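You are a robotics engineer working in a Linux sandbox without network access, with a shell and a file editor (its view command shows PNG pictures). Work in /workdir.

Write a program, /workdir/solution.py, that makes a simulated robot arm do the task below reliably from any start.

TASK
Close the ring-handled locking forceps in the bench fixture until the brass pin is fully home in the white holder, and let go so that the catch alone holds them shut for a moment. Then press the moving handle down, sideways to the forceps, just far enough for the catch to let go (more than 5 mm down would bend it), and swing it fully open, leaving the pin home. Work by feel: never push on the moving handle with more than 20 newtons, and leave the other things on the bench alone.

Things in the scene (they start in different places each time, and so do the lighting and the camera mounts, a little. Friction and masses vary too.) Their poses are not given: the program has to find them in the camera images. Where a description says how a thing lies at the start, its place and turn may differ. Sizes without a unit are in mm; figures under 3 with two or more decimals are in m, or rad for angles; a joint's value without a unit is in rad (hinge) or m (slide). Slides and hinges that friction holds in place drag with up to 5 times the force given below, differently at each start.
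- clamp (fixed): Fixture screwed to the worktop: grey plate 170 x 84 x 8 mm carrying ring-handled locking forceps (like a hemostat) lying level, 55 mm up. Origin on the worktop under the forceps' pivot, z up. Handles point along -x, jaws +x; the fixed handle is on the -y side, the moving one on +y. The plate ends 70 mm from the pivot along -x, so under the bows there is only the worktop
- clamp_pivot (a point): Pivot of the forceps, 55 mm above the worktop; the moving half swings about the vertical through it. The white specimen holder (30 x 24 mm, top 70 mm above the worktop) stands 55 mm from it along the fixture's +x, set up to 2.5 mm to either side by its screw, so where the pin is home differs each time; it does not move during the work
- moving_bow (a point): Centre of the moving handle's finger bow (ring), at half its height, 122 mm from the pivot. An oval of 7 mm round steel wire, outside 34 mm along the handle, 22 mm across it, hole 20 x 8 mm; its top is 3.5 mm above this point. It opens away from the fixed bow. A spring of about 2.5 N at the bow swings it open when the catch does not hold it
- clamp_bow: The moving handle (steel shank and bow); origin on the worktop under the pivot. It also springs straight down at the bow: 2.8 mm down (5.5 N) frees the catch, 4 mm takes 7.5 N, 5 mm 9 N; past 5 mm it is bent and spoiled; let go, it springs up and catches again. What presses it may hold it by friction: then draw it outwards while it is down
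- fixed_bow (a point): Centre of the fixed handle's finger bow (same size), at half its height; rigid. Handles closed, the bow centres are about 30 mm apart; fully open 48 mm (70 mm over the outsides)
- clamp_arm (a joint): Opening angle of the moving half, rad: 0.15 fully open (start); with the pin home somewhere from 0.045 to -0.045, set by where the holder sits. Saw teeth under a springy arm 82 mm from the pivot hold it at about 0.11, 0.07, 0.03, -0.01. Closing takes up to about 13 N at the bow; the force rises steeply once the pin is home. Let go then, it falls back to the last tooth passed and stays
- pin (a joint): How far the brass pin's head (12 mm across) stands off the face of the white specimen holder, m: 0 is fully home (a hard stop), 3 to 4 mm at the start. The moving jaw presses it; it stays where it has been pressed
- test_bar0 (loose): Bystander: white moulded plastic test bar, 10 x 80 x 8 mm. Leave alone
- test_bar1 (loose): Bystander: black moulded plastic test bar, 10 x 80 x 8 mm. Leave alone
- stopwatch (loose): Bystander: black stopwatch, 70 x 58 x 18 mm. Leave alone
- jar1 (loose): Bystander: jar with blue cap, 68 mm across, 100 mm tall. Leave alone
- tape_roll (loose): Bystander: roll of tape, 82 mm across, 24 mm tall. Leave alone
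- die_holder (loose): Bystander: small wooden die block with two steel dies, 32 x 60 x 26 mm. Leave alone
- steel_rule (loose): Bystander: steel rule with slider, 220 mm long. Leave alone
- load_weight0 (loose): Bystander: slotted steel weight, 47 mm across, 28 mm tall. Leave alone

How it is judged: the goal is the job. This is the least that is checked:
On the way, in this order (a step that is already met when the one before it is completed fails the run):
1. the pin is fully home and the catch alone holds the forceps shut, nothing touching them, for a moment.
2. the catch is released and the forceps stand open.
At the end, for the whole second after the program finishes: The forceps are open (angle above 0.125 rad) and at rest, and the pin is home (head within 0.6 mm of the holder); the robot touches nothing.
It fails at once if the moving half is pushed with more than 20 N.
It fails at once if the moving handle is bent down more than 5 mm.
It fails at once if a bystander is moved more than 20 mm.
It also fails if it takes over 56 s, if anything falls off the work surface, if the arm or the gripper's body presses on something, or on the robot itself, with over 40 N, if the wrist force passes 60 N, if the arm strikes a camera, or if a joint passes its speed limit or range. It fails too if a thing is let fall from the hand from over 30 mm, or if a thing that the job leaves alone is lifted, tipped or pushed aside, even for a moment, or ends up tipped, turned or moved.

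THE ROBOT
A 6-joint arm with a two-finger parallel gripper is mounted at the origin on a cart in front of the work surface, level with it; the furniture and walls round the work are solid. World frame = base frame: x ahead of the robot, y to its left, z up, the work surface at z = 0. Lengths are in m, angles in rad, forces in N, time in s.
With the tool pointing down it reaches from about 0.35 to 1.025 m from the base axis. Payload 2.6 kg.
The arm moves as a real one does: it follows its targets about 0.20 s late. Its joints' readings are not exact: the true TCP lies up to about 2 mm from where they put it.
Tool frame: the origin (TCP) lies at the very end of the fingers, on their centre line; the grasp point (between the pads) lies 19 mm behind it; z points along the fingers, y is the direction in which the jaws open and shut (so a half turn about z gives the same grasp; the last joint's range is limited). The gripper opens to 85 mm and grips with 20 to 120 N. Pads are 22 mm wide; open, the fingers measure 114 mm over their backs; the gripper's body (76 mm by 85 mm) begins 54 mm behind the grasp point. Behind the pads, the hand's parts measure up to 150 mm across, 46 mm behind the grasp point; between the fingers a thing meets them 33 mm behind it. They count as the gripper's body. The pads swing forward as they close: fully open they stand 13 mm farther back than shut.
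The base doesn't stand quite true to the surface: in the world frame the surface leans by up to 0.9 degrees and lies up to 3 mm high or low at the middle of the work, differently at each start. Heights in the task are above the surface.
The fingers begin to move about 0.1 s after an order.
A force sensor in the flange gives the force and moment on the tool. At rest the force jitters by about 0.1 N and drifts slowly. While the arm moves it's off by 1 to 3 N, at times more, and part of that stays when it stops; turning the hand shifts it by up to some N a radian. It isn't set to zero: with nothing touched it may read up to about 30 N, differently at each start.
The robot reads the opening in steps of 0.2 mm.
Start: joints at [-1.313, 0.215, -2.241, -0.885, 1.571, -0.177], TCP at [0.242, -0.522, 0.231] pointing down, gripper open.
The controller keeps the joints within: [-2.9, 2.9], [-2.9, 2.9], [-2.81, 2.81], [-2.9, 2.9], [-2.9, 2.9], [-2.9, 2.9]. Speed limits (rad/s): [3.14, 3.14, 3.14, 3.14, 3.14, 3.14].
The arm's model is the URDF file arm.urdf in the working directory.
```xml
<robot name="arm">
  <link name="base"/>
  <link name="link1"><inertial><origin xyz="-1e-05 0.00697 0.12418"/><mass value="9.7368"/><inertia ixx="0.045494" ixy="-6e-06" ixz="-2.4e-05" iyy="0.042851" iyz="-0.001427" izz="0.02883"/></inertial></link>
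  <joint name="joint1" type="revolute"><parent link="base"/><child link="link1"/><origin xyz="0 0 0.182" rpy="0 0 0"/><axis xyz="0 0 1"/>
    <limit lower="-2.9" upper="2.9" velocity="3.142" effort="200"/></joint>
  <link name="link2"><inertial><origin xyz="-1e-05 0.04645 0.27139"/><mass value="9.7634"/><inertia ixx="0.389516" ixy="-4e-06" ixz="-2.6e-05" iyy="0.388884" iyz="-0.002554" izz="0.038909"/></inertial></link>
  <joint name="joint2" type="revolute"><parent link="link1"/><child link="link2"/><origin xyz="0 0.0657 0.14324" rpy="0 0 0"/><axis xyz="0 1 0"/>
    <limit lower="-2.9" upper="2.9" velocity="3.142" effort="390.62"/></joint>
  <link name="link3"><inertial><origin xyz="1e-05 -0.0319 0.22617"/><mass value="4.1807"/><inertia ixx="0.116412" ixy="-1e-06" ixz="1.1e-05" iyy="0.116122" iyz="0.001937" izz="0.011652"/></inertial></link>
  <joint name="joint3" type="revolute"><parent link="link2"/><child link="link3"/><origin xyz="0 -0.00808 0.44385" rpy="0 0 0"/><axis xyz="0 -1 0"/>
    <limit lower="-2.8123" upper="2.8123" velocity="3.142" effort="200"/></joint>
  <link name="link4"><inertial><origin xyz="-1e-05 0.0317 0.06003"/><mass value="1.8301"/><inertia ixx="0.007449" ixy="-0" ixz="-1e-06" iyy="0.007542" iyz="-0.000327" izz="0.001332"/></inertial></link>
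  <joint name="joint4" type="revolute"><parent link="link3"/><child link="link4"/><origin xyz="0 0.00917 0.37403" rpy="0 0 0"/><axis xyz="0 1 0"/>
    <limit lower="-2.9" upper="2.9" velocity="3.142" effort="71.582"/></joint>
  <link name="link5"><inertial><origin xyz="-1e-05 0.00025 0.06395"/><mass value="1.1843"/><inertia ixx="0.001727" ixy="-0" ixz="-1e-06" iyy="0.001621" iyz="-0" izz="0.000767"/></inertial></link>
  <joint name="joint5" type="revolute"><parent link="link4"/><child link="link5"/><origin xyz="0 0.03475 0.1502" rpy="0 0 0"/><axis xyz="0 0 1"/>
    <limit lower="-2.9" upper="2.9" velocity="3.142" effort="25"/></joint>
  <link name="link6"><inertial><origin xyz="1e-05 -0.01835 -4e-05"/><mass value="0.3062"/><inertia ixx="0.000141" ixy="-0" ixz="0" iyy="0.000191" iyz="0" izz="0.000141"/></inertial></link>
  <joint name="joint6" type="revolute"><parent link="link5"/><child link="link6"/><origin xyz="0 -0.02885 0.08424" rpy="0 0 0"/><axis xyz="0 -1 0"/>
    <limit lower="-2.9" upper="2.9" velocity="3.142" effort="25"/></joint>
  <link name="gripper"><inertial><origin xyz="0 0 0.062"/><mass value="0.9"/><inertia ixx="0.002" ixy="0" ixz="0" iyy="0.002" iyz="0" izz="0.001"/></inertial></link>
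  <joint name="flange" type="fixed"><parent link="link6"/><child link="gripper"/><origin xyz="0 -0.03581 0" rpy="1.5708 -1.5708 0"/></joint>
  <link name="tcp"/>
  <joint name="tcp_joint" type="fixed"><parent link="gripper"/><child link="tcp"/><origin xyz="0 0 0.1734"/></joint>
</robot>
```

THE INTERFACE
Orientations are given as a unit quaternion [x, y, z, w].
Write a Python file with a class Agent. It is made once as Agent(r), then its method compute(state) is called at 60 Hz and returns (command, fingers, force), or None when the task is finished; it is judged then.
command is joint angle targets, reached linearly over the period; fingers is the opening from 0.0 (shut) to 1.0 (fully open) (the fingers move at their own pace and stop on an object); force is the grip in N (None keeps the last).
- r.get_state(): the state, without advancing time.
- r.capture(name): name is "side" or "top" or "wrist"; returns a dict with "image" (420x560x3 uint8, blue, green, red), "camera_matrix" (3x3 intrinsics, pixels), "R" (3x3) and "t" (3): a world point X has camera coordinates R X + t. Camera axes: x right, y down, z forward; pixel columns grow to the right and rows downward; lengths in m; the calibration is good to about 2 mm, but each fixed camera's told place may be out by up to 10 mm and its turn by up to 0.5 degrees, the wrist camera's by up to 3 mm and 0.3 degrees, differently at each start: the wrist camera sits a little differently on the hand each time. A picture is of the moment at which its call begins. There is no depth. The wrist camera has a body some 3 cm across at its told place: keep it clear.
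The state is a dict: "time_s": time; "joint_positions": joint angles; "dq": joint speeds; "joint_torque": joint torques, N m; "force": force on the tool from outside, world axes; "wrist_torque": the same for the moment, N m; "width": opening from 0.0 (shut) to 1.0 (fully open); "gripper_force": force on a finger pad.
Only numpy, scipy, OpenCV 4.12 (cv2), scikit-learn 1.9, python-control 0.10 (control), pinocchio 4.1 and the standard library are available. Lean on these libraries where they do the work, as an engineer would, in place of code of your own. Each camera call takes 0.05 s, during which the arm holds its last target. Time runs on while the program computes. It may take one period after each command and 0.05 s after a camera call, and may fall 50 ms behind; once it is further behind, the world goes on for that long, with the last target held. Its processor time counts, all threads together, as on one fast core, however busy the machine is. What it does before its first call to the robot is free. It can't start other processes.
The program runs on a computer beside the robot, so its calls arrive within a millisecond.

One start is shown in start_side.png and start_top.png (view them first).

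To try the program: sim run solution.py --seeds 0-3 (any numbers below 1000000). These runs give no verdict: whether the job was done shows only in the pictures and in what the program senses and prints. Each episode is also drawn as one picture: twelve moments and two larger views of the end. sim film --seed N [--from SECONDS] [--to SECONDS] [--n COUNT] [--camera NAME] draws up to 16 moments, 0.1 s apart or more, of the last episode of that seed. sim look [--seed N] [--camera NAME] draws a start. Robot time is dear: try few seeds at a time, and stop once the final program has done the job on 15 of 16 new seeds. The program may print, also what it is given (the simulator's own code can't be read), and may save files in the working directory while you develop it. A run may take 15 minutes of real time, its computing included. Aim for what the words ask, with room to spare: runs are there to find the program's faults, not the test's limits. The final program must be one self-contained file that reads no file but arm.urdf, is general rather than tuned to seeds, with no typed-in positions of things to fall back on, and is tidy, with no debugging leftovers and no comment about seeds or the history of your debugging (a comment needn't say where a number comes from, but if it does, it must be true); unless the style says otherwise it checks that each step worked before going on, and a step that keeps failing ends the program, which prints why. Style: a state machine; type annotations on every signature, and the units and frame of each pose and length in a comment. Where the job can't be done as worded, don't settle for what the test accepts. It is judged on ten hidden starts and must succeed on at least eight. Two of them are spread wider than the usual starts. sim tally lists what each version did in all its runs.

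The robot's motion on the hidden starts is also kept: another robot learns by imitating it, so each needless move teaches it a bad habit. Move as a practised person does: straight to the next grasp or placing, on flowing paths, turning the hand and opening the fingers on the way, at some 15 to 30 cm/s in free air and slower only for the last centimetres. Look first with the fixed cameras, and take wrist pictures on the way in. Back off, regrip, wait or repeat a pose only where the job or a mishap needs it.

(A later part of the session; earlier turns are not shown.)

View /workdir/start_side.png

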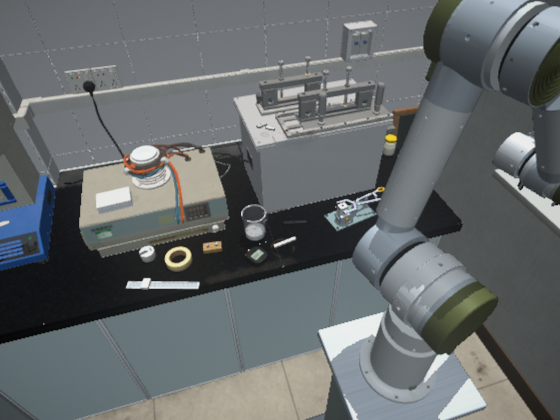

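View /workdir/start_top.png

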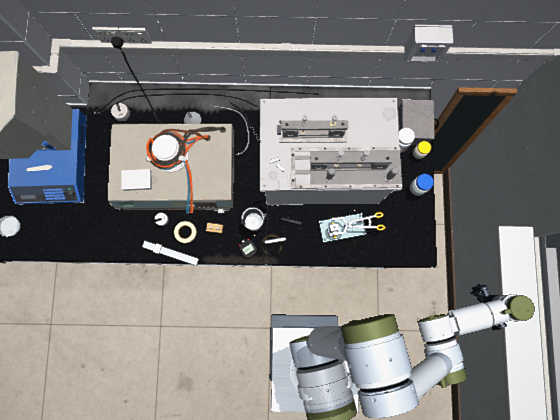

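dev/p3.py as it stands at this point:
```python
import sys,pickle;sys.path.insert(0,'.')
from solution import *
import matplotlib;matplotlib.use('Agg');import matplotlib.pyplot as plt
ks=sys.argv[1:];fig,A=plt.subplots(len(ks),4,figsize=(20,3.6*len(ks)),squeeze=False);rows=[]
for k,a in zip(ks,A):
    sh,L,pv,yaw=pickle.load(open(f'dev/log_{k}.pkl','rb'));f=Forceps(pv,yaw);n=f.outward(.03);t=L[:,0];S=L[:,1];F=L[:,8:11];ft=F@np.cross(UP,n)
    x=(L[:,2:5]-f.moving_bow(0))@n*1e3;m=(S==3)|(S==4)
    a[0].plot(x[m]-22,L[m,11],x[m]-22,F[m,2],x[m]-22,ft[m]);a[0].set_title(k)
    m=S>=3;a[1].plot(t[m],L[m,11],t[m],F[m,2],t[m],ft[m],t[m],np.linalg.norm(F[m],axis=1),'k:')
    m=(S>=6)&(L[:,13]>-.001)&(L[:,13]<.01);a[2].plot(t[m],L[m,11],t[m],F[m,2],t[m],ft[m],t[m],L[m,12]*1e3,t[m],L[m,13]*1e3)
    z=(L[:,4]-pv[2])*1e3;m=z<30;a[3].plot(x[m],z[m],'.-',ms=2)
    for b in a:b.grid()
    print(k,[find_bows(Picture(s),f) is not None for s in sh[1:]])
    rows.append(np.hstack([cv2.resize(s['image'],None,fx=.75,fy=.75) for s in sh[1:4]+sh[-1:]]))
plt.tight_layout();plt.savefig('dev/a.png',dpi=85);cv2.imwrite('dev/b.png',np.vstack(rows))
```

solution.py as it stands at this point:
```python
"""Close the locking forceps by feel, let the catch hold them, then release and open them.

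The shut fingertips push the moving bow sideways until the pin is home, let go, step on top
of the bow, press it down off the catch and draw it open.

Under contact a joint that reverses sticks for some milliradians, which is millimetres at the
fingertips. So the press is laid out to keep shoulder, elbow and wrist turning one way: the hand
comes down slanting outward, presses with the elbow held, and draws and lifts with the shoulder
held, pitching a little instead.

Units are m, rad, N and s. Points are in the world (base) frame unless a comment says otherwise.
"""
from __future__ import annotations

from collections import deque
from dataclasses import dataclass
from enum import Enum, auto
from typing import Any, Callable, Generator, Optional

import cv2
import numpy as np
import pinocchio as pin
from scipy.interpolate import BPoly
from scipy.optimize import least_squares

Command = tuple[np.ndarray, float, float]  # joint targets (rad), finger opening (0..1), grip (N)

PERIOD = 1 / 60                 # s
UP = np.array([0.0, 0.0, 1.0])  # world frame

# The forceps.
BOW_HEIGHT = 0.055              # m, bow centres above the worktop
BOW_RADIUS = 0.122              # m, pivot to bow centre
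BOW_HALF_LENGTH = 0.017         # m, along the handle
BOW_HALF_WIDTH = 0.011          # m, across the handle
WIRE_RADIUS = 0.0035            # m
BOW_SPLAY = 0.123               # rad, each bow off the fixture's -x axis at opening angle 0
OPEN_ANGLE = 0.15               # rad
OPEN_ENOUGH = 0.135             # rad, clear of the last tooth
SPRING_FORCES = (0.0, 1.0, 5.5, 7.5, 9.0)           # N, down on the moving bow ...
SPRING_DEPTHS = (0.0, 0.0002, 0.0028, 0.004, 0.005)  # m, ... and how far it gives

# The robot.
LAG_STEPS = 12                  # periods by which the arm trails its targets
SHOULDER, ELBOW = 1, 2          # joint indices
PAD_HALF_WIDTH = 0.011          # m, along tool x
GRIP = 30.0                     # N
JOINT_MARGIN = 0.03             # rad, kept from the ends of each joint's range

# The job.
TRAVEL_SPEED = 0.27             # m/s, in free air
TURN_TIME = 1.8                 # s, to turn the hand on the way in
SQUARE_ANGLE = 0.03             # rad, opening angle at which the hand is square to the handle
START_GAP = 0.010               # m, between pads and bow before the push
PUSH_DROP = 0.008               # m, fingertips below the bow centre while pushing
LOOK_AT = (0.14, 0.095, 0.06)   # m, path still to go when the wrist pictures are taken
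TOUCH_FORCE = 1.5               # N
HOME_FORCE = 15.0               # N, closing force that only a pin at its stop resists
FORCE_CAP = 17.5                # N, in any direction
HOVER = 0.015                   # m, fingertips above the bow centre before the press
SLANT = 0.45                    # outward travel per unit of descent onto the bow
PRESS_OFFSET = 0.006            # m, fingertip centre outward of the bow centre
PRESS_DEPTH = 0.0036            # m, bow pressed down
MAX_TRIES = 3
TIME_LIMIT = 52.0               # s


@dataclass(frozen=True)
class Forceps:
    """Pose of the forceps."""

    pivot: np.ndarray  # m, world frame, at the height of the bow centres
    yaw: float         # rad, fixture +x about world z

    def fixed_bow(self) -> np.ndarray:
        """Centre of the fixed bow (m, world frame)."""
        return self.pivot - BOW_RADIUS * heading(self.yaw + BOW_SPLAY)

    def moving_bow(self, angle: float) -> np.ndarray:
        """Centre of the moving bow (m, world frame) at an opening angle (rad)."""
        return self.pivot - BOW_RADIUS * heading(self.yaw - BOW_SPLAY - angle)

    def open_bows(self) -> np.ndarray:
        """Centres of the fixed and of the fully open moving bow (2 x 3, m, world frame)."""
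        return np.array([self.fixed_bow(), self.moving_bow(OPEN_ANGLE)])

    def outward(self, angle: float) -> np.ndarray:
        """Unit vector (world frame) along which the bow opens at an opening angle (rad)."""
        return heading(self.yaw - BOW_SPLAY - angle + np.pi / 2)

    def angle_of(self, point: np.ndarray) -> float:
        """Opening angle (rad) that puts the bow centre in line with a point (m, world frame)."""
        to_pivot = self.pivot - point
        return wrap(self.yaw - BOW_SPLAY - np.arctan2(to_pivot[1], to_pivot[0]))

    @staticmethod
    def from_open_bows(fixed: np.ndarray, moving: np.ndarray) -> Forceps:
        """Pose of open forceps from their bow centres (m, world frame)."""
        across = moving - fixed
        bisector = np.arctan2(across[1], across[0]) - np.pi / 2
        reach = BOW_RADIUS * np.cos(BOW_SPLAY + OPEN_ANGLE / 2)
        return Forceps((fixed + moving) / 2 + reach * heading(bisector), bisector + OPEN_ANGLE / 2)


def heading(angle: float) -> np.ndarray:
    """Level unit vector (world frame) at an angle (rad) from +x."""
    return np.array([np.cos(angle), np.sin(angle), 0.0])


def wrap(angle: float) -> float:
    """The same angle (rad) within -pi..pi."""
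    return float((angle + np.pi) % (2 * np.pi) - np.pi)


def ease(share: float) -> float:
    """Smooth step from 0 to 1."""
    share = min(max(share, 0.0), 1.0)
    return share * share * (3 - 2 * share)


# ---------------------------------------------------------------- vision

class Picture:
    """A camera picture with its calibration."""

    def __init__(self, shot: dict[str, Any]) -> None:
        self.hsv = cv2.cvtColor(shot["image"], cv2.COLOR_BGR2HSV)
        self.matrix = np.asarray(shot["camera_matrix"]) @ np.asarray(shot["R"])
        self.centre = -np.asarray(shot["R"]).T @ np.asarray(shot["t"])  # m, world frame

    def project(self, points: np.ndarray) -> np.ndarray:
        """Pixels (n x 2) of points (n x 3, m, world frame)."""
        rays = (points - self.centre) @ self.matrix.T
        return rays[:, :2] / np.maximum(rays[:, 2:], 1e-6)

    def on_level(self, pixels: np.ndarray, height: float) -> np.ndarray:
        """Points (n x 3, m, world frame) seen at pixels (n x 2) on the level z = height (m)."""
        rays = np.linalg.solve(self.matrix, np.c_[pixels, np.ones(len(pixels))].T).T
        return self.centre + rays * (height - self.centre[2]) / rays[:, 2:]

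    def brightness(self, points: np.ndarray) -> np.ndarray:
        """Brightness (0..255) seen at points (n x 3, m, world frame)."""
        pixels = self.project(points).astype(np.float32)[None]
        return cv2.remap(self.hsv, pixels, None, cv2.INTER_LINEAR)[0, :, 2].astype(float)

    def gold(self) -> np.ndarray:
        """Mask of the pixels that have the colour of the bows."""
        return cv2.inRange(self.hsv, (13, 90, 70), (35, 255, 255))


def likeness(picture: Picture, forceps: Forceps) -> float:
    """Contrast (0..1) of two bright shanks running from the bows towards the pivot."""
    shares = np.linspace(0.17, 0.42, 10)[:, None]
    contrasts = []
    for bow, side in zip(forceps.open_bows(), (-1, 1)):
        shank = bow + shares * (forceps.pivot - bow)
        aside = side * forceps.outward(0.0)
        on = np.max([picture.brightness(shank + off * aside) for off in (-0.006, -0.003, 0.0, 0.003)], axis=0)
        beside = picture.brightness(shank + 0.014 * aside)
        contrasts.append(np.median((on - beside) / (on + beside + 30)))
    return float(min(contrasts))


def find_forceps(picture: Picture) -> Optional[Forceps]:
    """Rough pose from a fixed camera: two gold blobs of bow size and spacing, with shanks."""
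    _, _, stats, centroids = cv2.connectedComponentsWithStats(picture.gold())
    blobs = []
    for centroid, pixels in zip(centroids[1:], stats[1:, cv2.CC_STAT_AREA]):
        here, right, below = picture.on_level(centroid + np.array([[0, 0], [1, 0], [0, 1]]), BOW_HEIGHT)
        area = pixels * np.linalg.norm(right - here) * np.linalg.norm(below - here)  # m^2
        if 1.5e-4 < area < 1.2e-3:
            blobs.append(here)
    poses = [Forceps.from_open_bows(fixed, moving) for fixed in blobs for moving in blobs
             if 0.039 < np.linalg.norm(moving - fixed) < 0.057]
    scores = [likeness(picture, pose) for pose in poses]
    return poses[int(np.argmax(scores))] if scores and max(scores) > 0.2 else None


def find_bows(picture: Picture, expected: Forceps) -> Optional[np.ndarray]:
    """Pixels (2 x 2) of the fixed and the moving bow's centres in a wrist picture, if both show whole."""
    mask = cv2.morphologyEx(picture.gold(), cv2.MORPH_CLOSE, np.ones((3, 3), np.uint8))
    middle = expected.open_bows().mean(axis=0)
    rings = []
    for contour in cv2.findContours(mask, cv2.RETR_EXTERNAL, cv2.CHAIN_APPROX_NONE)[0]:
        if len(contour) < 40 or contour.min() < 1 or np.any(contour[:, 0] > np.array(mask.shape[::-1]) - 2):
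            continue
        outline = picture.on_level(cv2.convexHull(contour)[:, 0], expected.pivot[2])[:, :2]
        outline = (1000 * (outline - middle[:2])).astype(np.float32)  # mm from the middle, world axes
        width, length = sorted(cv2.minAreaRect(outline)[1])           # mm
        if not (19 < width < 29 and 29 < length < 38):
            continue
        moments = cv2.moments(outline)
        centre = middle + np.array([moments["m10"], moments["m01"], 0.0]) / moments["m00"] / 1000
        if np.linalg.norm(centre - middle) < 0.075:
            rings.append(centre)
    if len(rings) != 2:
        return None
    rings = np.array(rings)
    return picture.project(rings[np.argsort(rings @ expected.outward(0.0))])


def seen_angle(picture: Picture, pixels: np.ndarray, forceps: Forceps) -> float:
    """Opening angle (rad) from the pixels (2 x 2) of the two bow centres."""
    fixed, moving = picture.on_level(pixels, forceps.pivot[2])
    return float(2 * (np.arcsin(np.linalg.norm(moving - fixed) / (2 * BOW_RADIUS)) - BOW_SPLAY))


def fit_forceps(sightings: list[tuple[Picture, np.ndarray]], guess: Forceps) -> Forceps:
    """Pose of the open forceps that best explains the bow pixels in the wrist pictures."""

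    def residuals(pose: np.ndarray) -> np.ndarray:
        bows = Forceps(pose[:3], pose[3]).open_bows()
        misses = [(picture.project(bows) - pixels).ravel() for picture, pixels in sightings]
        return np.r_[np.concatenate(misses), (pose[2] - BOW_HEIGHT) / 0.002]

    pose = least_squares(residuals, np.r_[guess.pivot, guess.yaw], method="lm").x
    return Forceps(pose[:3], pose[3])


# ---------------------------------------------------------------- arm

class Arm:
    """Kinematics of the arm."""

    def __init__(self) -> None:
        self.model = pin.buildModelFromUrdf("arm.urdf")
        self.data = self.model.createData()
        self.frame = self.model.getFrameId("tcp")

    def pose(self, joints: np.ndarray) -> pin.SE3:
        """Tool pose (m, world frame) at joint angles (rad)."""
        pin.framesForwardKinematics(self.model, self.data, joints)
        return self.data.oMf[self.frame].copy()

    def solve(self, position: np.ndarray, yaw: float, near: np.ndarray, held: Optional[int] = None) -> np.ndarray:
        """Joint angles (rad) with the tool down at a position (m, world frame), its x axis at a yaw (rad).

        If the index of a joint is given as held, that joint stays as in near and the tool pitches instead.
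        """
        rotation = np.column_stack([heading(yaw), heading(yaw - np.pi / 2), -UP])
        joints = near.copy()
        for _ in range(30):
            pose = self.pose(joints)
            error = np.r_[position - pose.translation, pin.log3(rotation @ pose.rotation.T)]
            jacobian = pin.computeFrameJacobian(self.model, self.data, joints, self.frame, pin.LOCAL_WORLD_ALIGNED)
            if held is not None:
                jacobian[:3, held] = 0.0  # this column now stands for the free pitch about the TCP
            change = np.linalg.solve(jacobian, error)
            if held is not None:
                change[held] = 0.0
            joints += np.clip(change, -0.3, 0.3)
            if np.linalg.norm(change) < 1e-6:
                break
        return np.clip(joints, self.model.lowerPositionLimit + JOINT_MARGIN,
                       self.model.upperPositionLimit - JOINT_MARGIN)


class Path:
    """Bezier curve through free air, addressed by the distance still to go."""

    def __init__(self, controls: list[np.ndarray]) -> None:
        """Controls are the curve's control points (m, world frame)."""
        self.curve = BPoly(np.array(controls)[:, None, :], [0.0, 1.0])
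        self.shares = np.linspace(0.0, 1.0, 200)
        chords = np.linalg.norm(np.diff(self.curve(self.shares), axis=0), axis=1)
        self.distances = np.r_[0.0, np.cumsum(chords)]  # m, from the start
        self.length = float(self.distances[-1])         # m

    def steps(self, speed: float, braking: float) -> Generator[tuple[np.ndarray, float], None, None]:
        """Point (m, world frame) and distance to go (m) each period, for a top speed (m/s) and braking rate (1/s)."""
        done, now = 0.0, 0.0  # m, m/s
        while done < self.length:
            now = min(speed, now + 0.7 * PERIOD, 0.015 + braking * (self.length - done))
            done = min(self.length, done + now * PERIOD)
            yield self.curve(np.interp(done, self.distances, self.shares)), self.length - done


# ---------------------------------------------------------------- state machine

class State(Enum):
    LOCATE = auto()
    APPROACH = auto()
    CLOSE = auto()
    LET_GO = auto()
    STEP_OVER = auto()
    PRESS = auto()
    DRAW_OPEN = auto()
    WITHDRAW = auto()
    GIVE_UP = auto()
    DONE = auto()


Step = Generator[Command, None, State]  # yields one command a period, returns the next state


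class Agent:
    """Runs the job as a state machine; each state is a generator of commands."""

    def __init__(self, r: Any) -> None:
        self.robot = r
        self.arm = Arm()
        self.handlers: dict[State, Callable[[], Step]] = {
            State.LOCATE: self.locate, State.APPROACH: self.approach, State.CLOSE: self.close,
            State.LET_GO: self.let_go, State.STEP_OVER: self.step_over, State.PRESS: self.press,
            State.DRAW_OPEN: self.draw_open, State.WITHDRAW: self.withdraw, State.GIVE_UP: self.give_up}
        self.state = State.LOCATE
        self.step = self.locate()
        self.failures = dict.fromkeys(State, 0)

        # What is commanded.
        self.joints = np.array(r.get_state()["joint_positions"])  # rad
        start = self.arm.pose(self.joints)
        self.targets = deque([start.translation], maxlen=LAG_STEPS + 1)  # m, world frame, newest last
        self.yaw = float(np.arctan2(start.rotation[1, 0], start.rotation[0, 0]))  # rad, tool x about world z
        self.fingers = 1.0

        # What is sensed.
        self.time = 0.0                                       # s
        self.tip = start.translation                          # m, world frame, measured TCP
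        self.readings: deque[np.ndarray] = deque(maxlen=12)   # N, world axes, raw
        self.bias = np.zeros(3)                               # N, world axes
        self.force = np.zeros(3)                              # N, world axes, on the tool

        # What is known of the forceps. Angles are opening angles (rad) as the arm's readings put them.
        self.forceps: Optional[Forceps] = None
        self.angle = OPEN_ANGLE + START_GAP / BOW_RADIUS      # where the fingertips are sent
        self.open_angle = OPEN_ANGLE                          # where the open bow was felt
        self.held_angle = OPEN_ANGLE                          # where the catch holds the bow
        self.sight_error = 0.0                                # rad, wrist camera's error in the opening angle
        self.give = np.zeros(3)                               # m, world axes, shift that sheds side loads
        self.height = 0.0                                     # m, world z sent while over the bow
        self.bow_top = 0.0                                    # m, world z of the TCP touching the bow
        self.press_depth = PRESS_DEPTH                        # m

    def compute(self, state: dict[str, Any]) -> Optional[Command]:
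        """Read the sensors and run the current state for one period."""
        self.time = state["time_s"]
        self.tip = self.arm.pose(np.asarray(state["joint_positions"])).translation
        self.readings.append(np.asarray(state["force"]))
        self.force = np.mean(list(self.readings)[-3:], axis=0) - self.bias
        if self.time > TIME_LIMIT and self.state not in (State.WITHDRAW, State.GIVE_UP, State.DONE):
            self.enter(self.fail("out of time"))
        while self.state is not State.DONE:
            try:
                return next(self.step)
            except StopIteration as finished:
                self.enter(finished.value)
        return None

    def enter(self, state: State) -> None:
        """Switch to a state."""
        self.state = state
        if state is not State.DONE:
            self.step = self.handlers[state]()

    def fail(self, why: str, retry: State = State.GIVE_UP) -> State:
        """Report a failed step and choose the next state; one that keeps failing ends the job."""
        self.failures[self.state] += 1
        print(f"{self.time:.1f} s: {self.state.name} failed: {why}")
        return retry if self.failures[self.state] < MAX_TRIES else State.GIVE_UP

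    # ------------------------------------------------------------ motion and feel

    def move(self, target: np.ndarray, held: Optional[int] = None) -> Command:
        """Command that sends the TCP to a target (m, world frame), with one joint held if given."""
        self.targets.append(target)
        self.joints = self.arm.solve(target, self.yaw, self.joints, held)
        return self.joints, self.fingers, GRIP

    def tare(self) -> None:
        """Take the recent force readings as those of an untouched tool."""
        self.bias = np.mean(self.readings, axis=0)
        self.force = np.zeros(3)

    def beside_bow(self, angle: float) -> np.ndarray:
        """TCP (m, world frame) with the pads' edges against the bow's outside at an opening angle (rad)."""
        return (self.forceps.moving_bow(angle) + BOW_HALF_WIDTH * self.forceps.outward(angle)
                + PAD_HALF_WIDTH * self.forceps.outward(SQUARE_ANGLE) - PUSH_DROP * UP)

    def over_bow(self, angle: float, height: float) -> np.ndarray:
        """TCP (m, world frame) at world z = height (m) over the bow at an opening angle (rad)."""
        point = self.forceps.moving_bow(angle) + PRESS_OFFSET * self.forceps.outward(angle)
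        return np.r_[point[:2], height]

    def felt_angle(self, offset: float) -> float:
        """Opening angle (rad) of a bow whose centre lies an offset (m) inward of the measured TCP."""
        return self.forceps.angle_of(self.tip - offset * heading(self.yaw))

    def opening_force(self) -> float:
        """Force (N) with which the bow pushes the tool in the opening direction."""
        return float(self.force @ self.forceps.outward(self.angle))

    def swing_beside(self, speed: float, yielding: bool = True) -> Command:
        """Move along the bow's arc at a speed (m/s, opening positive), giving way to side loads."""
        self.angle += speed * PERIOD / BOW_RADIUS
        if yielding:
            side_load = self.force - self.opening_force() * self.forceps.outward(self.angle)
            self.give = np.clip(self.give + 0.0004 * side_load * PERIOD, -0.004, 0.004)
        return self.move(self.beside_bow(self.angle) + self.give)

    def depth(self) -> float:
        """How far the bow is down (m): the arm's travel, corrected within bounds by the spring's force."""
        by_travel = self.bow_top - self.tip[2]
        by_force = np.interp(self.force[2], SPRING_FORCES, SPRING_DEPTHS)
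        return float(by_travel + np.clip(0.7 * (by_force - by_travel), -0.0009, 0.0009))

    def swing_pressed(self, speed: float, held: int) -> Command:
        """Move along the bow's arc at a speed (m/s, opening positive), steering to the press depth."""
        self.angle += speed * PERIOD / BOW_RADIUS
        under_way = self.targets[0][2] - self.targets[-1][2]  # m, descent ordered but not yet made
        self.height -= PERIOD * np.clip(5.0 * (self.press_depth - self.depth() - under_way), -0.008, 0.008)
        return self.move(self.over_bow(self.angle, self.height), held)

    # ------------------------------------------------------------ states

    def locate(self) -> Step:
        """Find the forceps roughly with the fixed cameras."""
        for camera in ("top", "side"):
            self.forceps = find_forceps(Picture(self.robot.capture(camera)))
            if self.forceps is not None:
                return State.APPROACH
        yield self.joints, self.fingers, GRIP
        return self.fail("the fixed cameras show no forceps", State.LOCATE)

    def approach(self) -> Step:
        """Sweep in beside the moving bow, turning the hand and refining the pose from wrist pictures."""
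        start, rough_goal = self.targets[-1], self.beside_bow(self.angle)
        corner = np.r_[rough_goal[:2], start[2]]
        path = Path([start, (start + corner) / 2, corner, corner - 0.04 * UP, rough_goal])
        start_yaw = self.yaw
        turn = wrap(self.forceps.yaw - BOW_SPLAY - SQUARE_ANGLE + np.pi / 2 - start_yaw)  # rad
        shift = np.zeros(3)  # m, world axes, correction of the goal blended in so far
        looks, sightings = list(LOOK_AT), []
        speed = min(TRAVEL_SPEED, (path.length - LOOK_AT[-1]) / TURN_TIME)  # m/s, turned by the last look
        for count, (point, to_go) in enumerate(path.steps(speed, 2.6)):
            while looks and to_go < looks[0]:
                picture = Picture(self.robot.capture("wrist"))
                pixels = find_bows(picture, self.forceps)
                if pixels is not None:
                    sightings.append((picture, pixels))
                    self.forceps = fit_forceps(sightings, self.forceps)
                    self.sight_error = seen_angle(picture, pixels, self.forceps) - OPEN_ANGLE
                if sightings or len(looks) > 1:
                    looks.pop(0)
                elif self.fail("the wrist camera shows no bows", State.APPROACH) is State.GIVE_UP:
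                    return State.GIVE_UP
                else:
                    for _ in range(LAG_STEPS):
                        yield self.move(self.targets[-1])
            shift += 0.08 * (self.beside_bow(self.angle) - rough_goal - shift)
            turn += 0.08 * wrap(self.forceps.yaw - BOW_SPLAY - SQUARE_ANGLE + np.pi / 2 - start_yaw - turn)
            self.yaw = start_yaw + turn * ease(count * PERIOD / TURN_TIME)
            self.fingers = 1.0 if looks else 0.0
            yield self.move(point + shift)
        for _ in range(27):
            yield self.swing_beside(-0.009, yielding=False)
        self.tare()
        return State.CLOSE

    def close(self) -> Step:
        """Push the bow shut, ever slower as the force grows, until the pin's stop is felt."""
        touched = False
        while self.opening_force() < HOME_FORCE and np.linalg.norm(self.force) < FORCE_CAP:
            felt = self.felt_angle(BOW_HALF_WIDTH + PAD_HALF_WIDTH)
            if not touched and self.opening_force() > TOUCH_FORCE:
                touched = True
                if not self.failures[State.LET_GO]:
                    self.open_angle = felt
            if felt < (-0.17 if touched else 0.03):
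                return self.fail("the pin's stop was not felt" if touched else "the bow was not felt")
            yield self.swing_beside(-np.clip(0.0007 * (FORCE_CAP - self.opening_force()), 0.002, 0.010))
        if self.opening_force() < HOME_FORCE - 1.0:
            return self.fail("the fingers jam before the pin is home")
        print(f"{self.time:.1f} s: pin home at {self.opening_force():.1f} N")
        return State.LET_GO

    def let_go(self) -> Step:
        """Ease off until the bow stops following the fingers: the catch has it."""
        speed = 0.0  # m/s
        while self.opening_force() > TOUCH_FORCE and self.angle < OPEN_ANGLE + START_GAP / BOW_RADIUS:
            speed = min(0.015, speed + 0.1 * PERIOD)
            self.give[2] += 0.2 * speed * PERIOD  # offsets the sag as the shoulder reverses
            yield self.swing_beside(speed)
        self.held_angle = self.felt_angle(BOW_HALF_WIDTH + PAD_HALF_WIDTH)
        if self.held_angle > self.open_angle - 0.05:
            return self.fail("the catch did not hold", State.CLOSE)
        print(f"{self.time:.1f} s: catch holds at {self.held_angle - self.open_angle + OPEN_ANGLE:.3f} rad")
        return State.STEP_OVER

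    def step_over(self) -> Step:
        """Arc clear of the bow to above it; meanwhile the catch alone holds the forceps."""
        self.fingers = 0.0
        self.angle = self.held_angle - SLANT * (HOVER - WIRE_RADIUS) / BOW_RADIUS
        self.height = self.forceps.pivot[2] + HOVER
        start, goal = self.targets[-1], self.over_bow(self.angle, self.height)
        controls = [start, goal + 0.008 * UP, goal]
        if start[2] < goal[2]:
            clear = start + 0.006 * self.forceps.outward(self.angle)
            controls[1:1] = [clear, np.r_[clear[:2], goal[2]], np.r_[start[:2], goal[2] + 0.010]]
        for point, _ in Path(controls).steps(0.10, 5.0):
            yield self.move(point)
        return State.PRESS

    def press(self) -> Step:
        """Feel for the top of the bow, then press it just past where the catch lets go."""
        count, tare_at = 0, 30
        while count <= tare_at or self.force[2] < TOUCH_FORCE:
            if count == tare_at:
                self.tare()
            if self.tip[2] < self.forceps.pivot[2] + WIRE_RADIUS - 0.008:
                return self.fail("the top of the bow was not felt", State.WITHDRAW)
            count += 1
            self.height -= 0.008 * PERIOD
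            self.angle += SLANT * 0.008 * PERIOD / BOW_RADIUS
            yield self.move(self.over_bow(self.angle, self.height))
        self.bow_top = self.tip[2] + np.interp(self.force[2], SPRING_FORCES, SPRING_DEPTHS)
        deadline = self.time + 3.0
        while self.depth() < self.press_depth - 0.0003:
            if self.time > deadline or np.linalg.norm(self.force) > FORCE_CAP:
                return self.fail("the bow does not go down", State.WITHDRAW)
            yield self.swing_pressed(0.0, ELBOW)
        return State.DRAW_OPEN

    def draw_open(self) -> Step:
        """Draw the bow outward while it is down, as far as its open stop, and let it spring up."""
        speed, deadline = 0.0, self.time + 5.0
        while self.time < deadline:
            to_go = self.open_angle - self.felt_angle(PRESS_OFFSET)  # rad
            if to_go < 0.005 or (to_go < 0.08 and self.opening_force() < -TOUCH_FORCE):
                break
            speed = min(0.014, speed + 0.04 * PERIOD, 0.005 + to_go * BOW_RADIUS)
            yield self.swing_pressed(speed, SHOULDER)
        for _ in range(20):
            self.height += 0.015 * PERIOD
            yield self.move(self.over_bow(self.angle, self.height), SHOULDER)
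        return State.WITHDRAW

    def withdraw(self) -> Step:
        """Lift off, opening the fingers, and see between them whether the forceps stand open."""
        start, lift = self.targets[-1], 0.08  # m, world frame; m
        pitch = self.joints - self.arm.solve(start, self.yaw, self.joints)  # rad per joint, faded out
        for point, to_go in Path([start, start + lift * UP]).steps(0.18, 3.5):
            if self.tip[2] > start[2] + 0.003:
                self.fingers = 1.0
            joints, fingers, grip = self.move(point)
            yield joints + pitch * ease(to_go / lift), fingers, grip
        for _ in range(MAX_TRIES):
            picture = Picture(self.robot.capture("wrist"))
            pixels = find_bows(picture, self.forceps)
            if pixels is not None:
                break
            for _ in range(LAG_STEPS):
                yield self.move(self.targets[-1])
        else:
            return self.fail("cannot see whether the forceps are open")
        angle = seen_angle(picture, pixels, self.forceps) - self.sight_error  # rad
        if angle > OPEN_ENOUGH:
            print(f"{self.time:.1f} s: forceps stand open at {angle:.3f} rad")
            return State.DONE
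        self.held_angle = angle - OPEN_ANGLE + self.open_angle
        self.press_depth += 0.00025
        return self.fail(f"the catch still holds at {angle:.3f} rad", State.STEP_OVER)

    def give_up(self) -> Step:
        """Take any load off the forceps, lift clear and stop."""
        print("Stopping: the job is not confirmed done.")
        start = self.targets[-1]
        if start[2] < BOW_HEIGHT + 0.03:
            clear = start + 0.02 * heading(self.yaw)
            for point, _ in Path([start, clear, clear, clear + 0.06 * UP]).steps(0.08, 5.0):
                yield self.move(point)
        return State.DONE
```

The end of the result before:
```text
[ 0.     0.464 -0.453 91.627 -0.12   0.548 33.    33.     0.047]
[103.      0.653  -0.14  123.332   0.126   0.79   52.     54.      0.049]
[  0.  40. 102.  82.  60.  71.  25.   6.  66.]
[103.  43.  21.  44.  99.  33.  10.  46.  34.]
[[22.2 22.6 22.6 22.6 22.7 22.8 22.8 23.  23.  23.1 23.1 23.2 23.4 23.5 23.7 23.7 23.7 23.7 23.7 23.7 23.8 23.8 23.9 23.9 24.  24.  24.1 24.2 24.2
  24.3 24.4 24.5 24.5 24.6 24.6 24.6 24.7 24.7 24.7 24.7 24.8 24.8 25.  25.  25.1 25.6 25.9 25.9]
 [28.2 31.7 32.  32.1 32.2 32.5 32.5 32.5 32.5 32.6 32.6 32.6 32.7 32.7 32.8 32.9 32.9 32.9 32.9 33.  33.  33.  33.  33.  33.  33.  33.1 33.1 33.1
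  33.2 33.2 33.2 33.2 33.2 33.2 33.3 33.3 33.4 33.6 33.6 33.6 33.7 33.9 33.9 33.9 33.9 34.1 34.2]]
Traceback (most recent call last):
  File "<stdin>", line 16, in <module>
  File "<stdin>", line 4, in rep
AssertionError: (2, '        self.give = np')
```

```bash
cd /workdir; python3 - <<'E'
s=open('solution.py').read()
def rep(a,b):
    global s
    assert s.count(a)==1,(s.count(a),a);s=s.replace(a,b)
rep("np.clip((by_force - by_travel) / 2, -0.0005, 0.0005)","np.clip(0.7 * (by_force - by_travel), -0.0009, 0.0009)")
rep("the arm's travel, corrected a little by the spring's force","the arm's travel, corrected within bounds by the spring's force")
rep("self.give[2] += 0.3 *","self.give[2] += 0.2 *")
rep("""        fixed, moving = picture.on_level(pixels, self.forceps.pivot[2])
        angle = 2 * (np.arcsin(np.linalg.norm(moving - fixed) / (2 * BOW_RADIUS)) - BOW_SPLAY)  # rad
""","""        angle = seen_angle(picture, pixels, self.forceps) - self.sight_error  # rad
""")
rep("""                    self.forceps = fit_forceps(sightings, self.forceps)
""","""                    self.forceps = fit_forceps(sightings, self.forceps)
                    self.sight_error = seen_angle(picture, pixels, self.forceps) - OPEN_ANGLE
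""")
rep("""        self.give = np.zeros""","""        self.sight_error = 0.0                                # rad, wrist camera's error in the opening angle
        self.give = np.zeros""")
rep("def fit_forceps(",'''def seen_angle(picture: Picture, pixels: np.ndarray, forceps: Forceps) -> float:
    """Opening angle (rad) from the pixels (2 x 2) of the two bow centres."""
    fixed, moving = picture.on_level(pixels, forceps.pivot[2])
    return float(2 * (np.arcsin(np.linalg.norm(moving - fixed) / (2 * BOW_RADIUS)) - BOW_SPLAY))


def fit_forceps(''')
rep("19 < width < 26","19 < width < 29");rep("max(scores) > 0.15","max(scores) > 0.2")
open('solution.py','w').write(s)
E
cat > dev/insp.py <<'E'

_B=Agent
class Agent(_B):
    def withdraw(s):
        nx=yield from super().withdraw()
        if nx is State.DONE:
            f=s.forceps;g=f.pivot+0.075*heading(f.yaw)-0.016*heading(f.yaw+np.pi/2)+0.03*UP
            if g[0]<0.535:
                a=s.targets[-1];y=s.yaw;dy=wrap(f.yaw+np.pi-y);m=np.r_[g[:2],a[2]];B=BPoly(np.array([a,m,m,g])[:,None,:],[0,1])
                for i in range(170):
                    s.yaw=y+dy*ease((i-50)/90);yield s.move(B(ease(i/140)))
                s.robot.capture('wrist')
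        return nx
E
cat solution.py dev/logtail.py dev/insp.py > dev/run.py; for s in 43 40 102 44; do sim run dev/run.py --seeds $s; done; python3 dev/p3.py 6 7 8 9
```

View /workdir/dev/a.png

View /workdir/dev/b.png

```text
seed 43: ran (17.63 s)
  peaks (forces smoothed over 0.04 s; joint_speed as a share of its limit): {'wrist_N': 14.96, 'joint_speed': 0.55}
  printed:
    9.2 s: pin home at 15.0 N
    10.6 s: catch holds at -0.004 rad
    16.3 s: forceps stand open at 0.152 rad
    log 6 open 0.154 top 0.0081 [ 0.5566 -0.2407  0.0574]
seed 43 drawn, picture: /workdir/pics/film_10_43.png
1 run
seed 40: ran (18.7 s)
  peaks (forces smoothed over 0.04 s; joint_speed as a share of its limit): {'wrist_N': 15.36, 'joint_speed': 0.63}
  printed:
    8.2 s: pin home at 15.1 N
    9.2 s: catch holds at 0.011 rad
    14.5 s: forceps stand open at 0.153 rad
    log 7 open 0.173 top 0.0081 [ 0.4534 -0.2328  0.0574]
seed 40 drawn, picture: /workdir/pics/film_11_40.png
1 run
seed 102: ran (21.08 s)
  peaks (forces smoothed over 0.04 s; joint_speed as a share of its limit): {'wrist_N': 14.95, 'joint_speed': 0.61}
  printed:
    9.2 s: pin home at 15.0 N
    10.4 s: catch holds at -0.001 rad
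    16.9 s: forceps stand open at 0.148 rad
    log 8 open 0.117 top 0.0016 [ 0.4727 -0.3334  0.052 ]
seed 102 drawn, picture: /workdir/pics/film_12_102.png
1 run
seed 44: ran (19.68 s)
  peaks (forces smoothed over 0.04 s; joint_speed as a share of its limit): {'wrist_N': 14.74, 'joint_speed': 0.53}
  printed:
    8.3 s: pin home at 15.0 N
    9.5 s: catch holds at 0.006 rad
    15.4 s: forceps stand open at 0.152 rad
    log 9 open 0.18 top 0.0052 [ 0.4792 -0.2321  0.0585]
seed 44 drawn, picture: /workdir/pics/film_13_44.png
1 run
6 [True, True, True, True]
7 [True, True, True, True, False]
8 [True, True, True, True, False]
9 [True, True, True, True, False]
```

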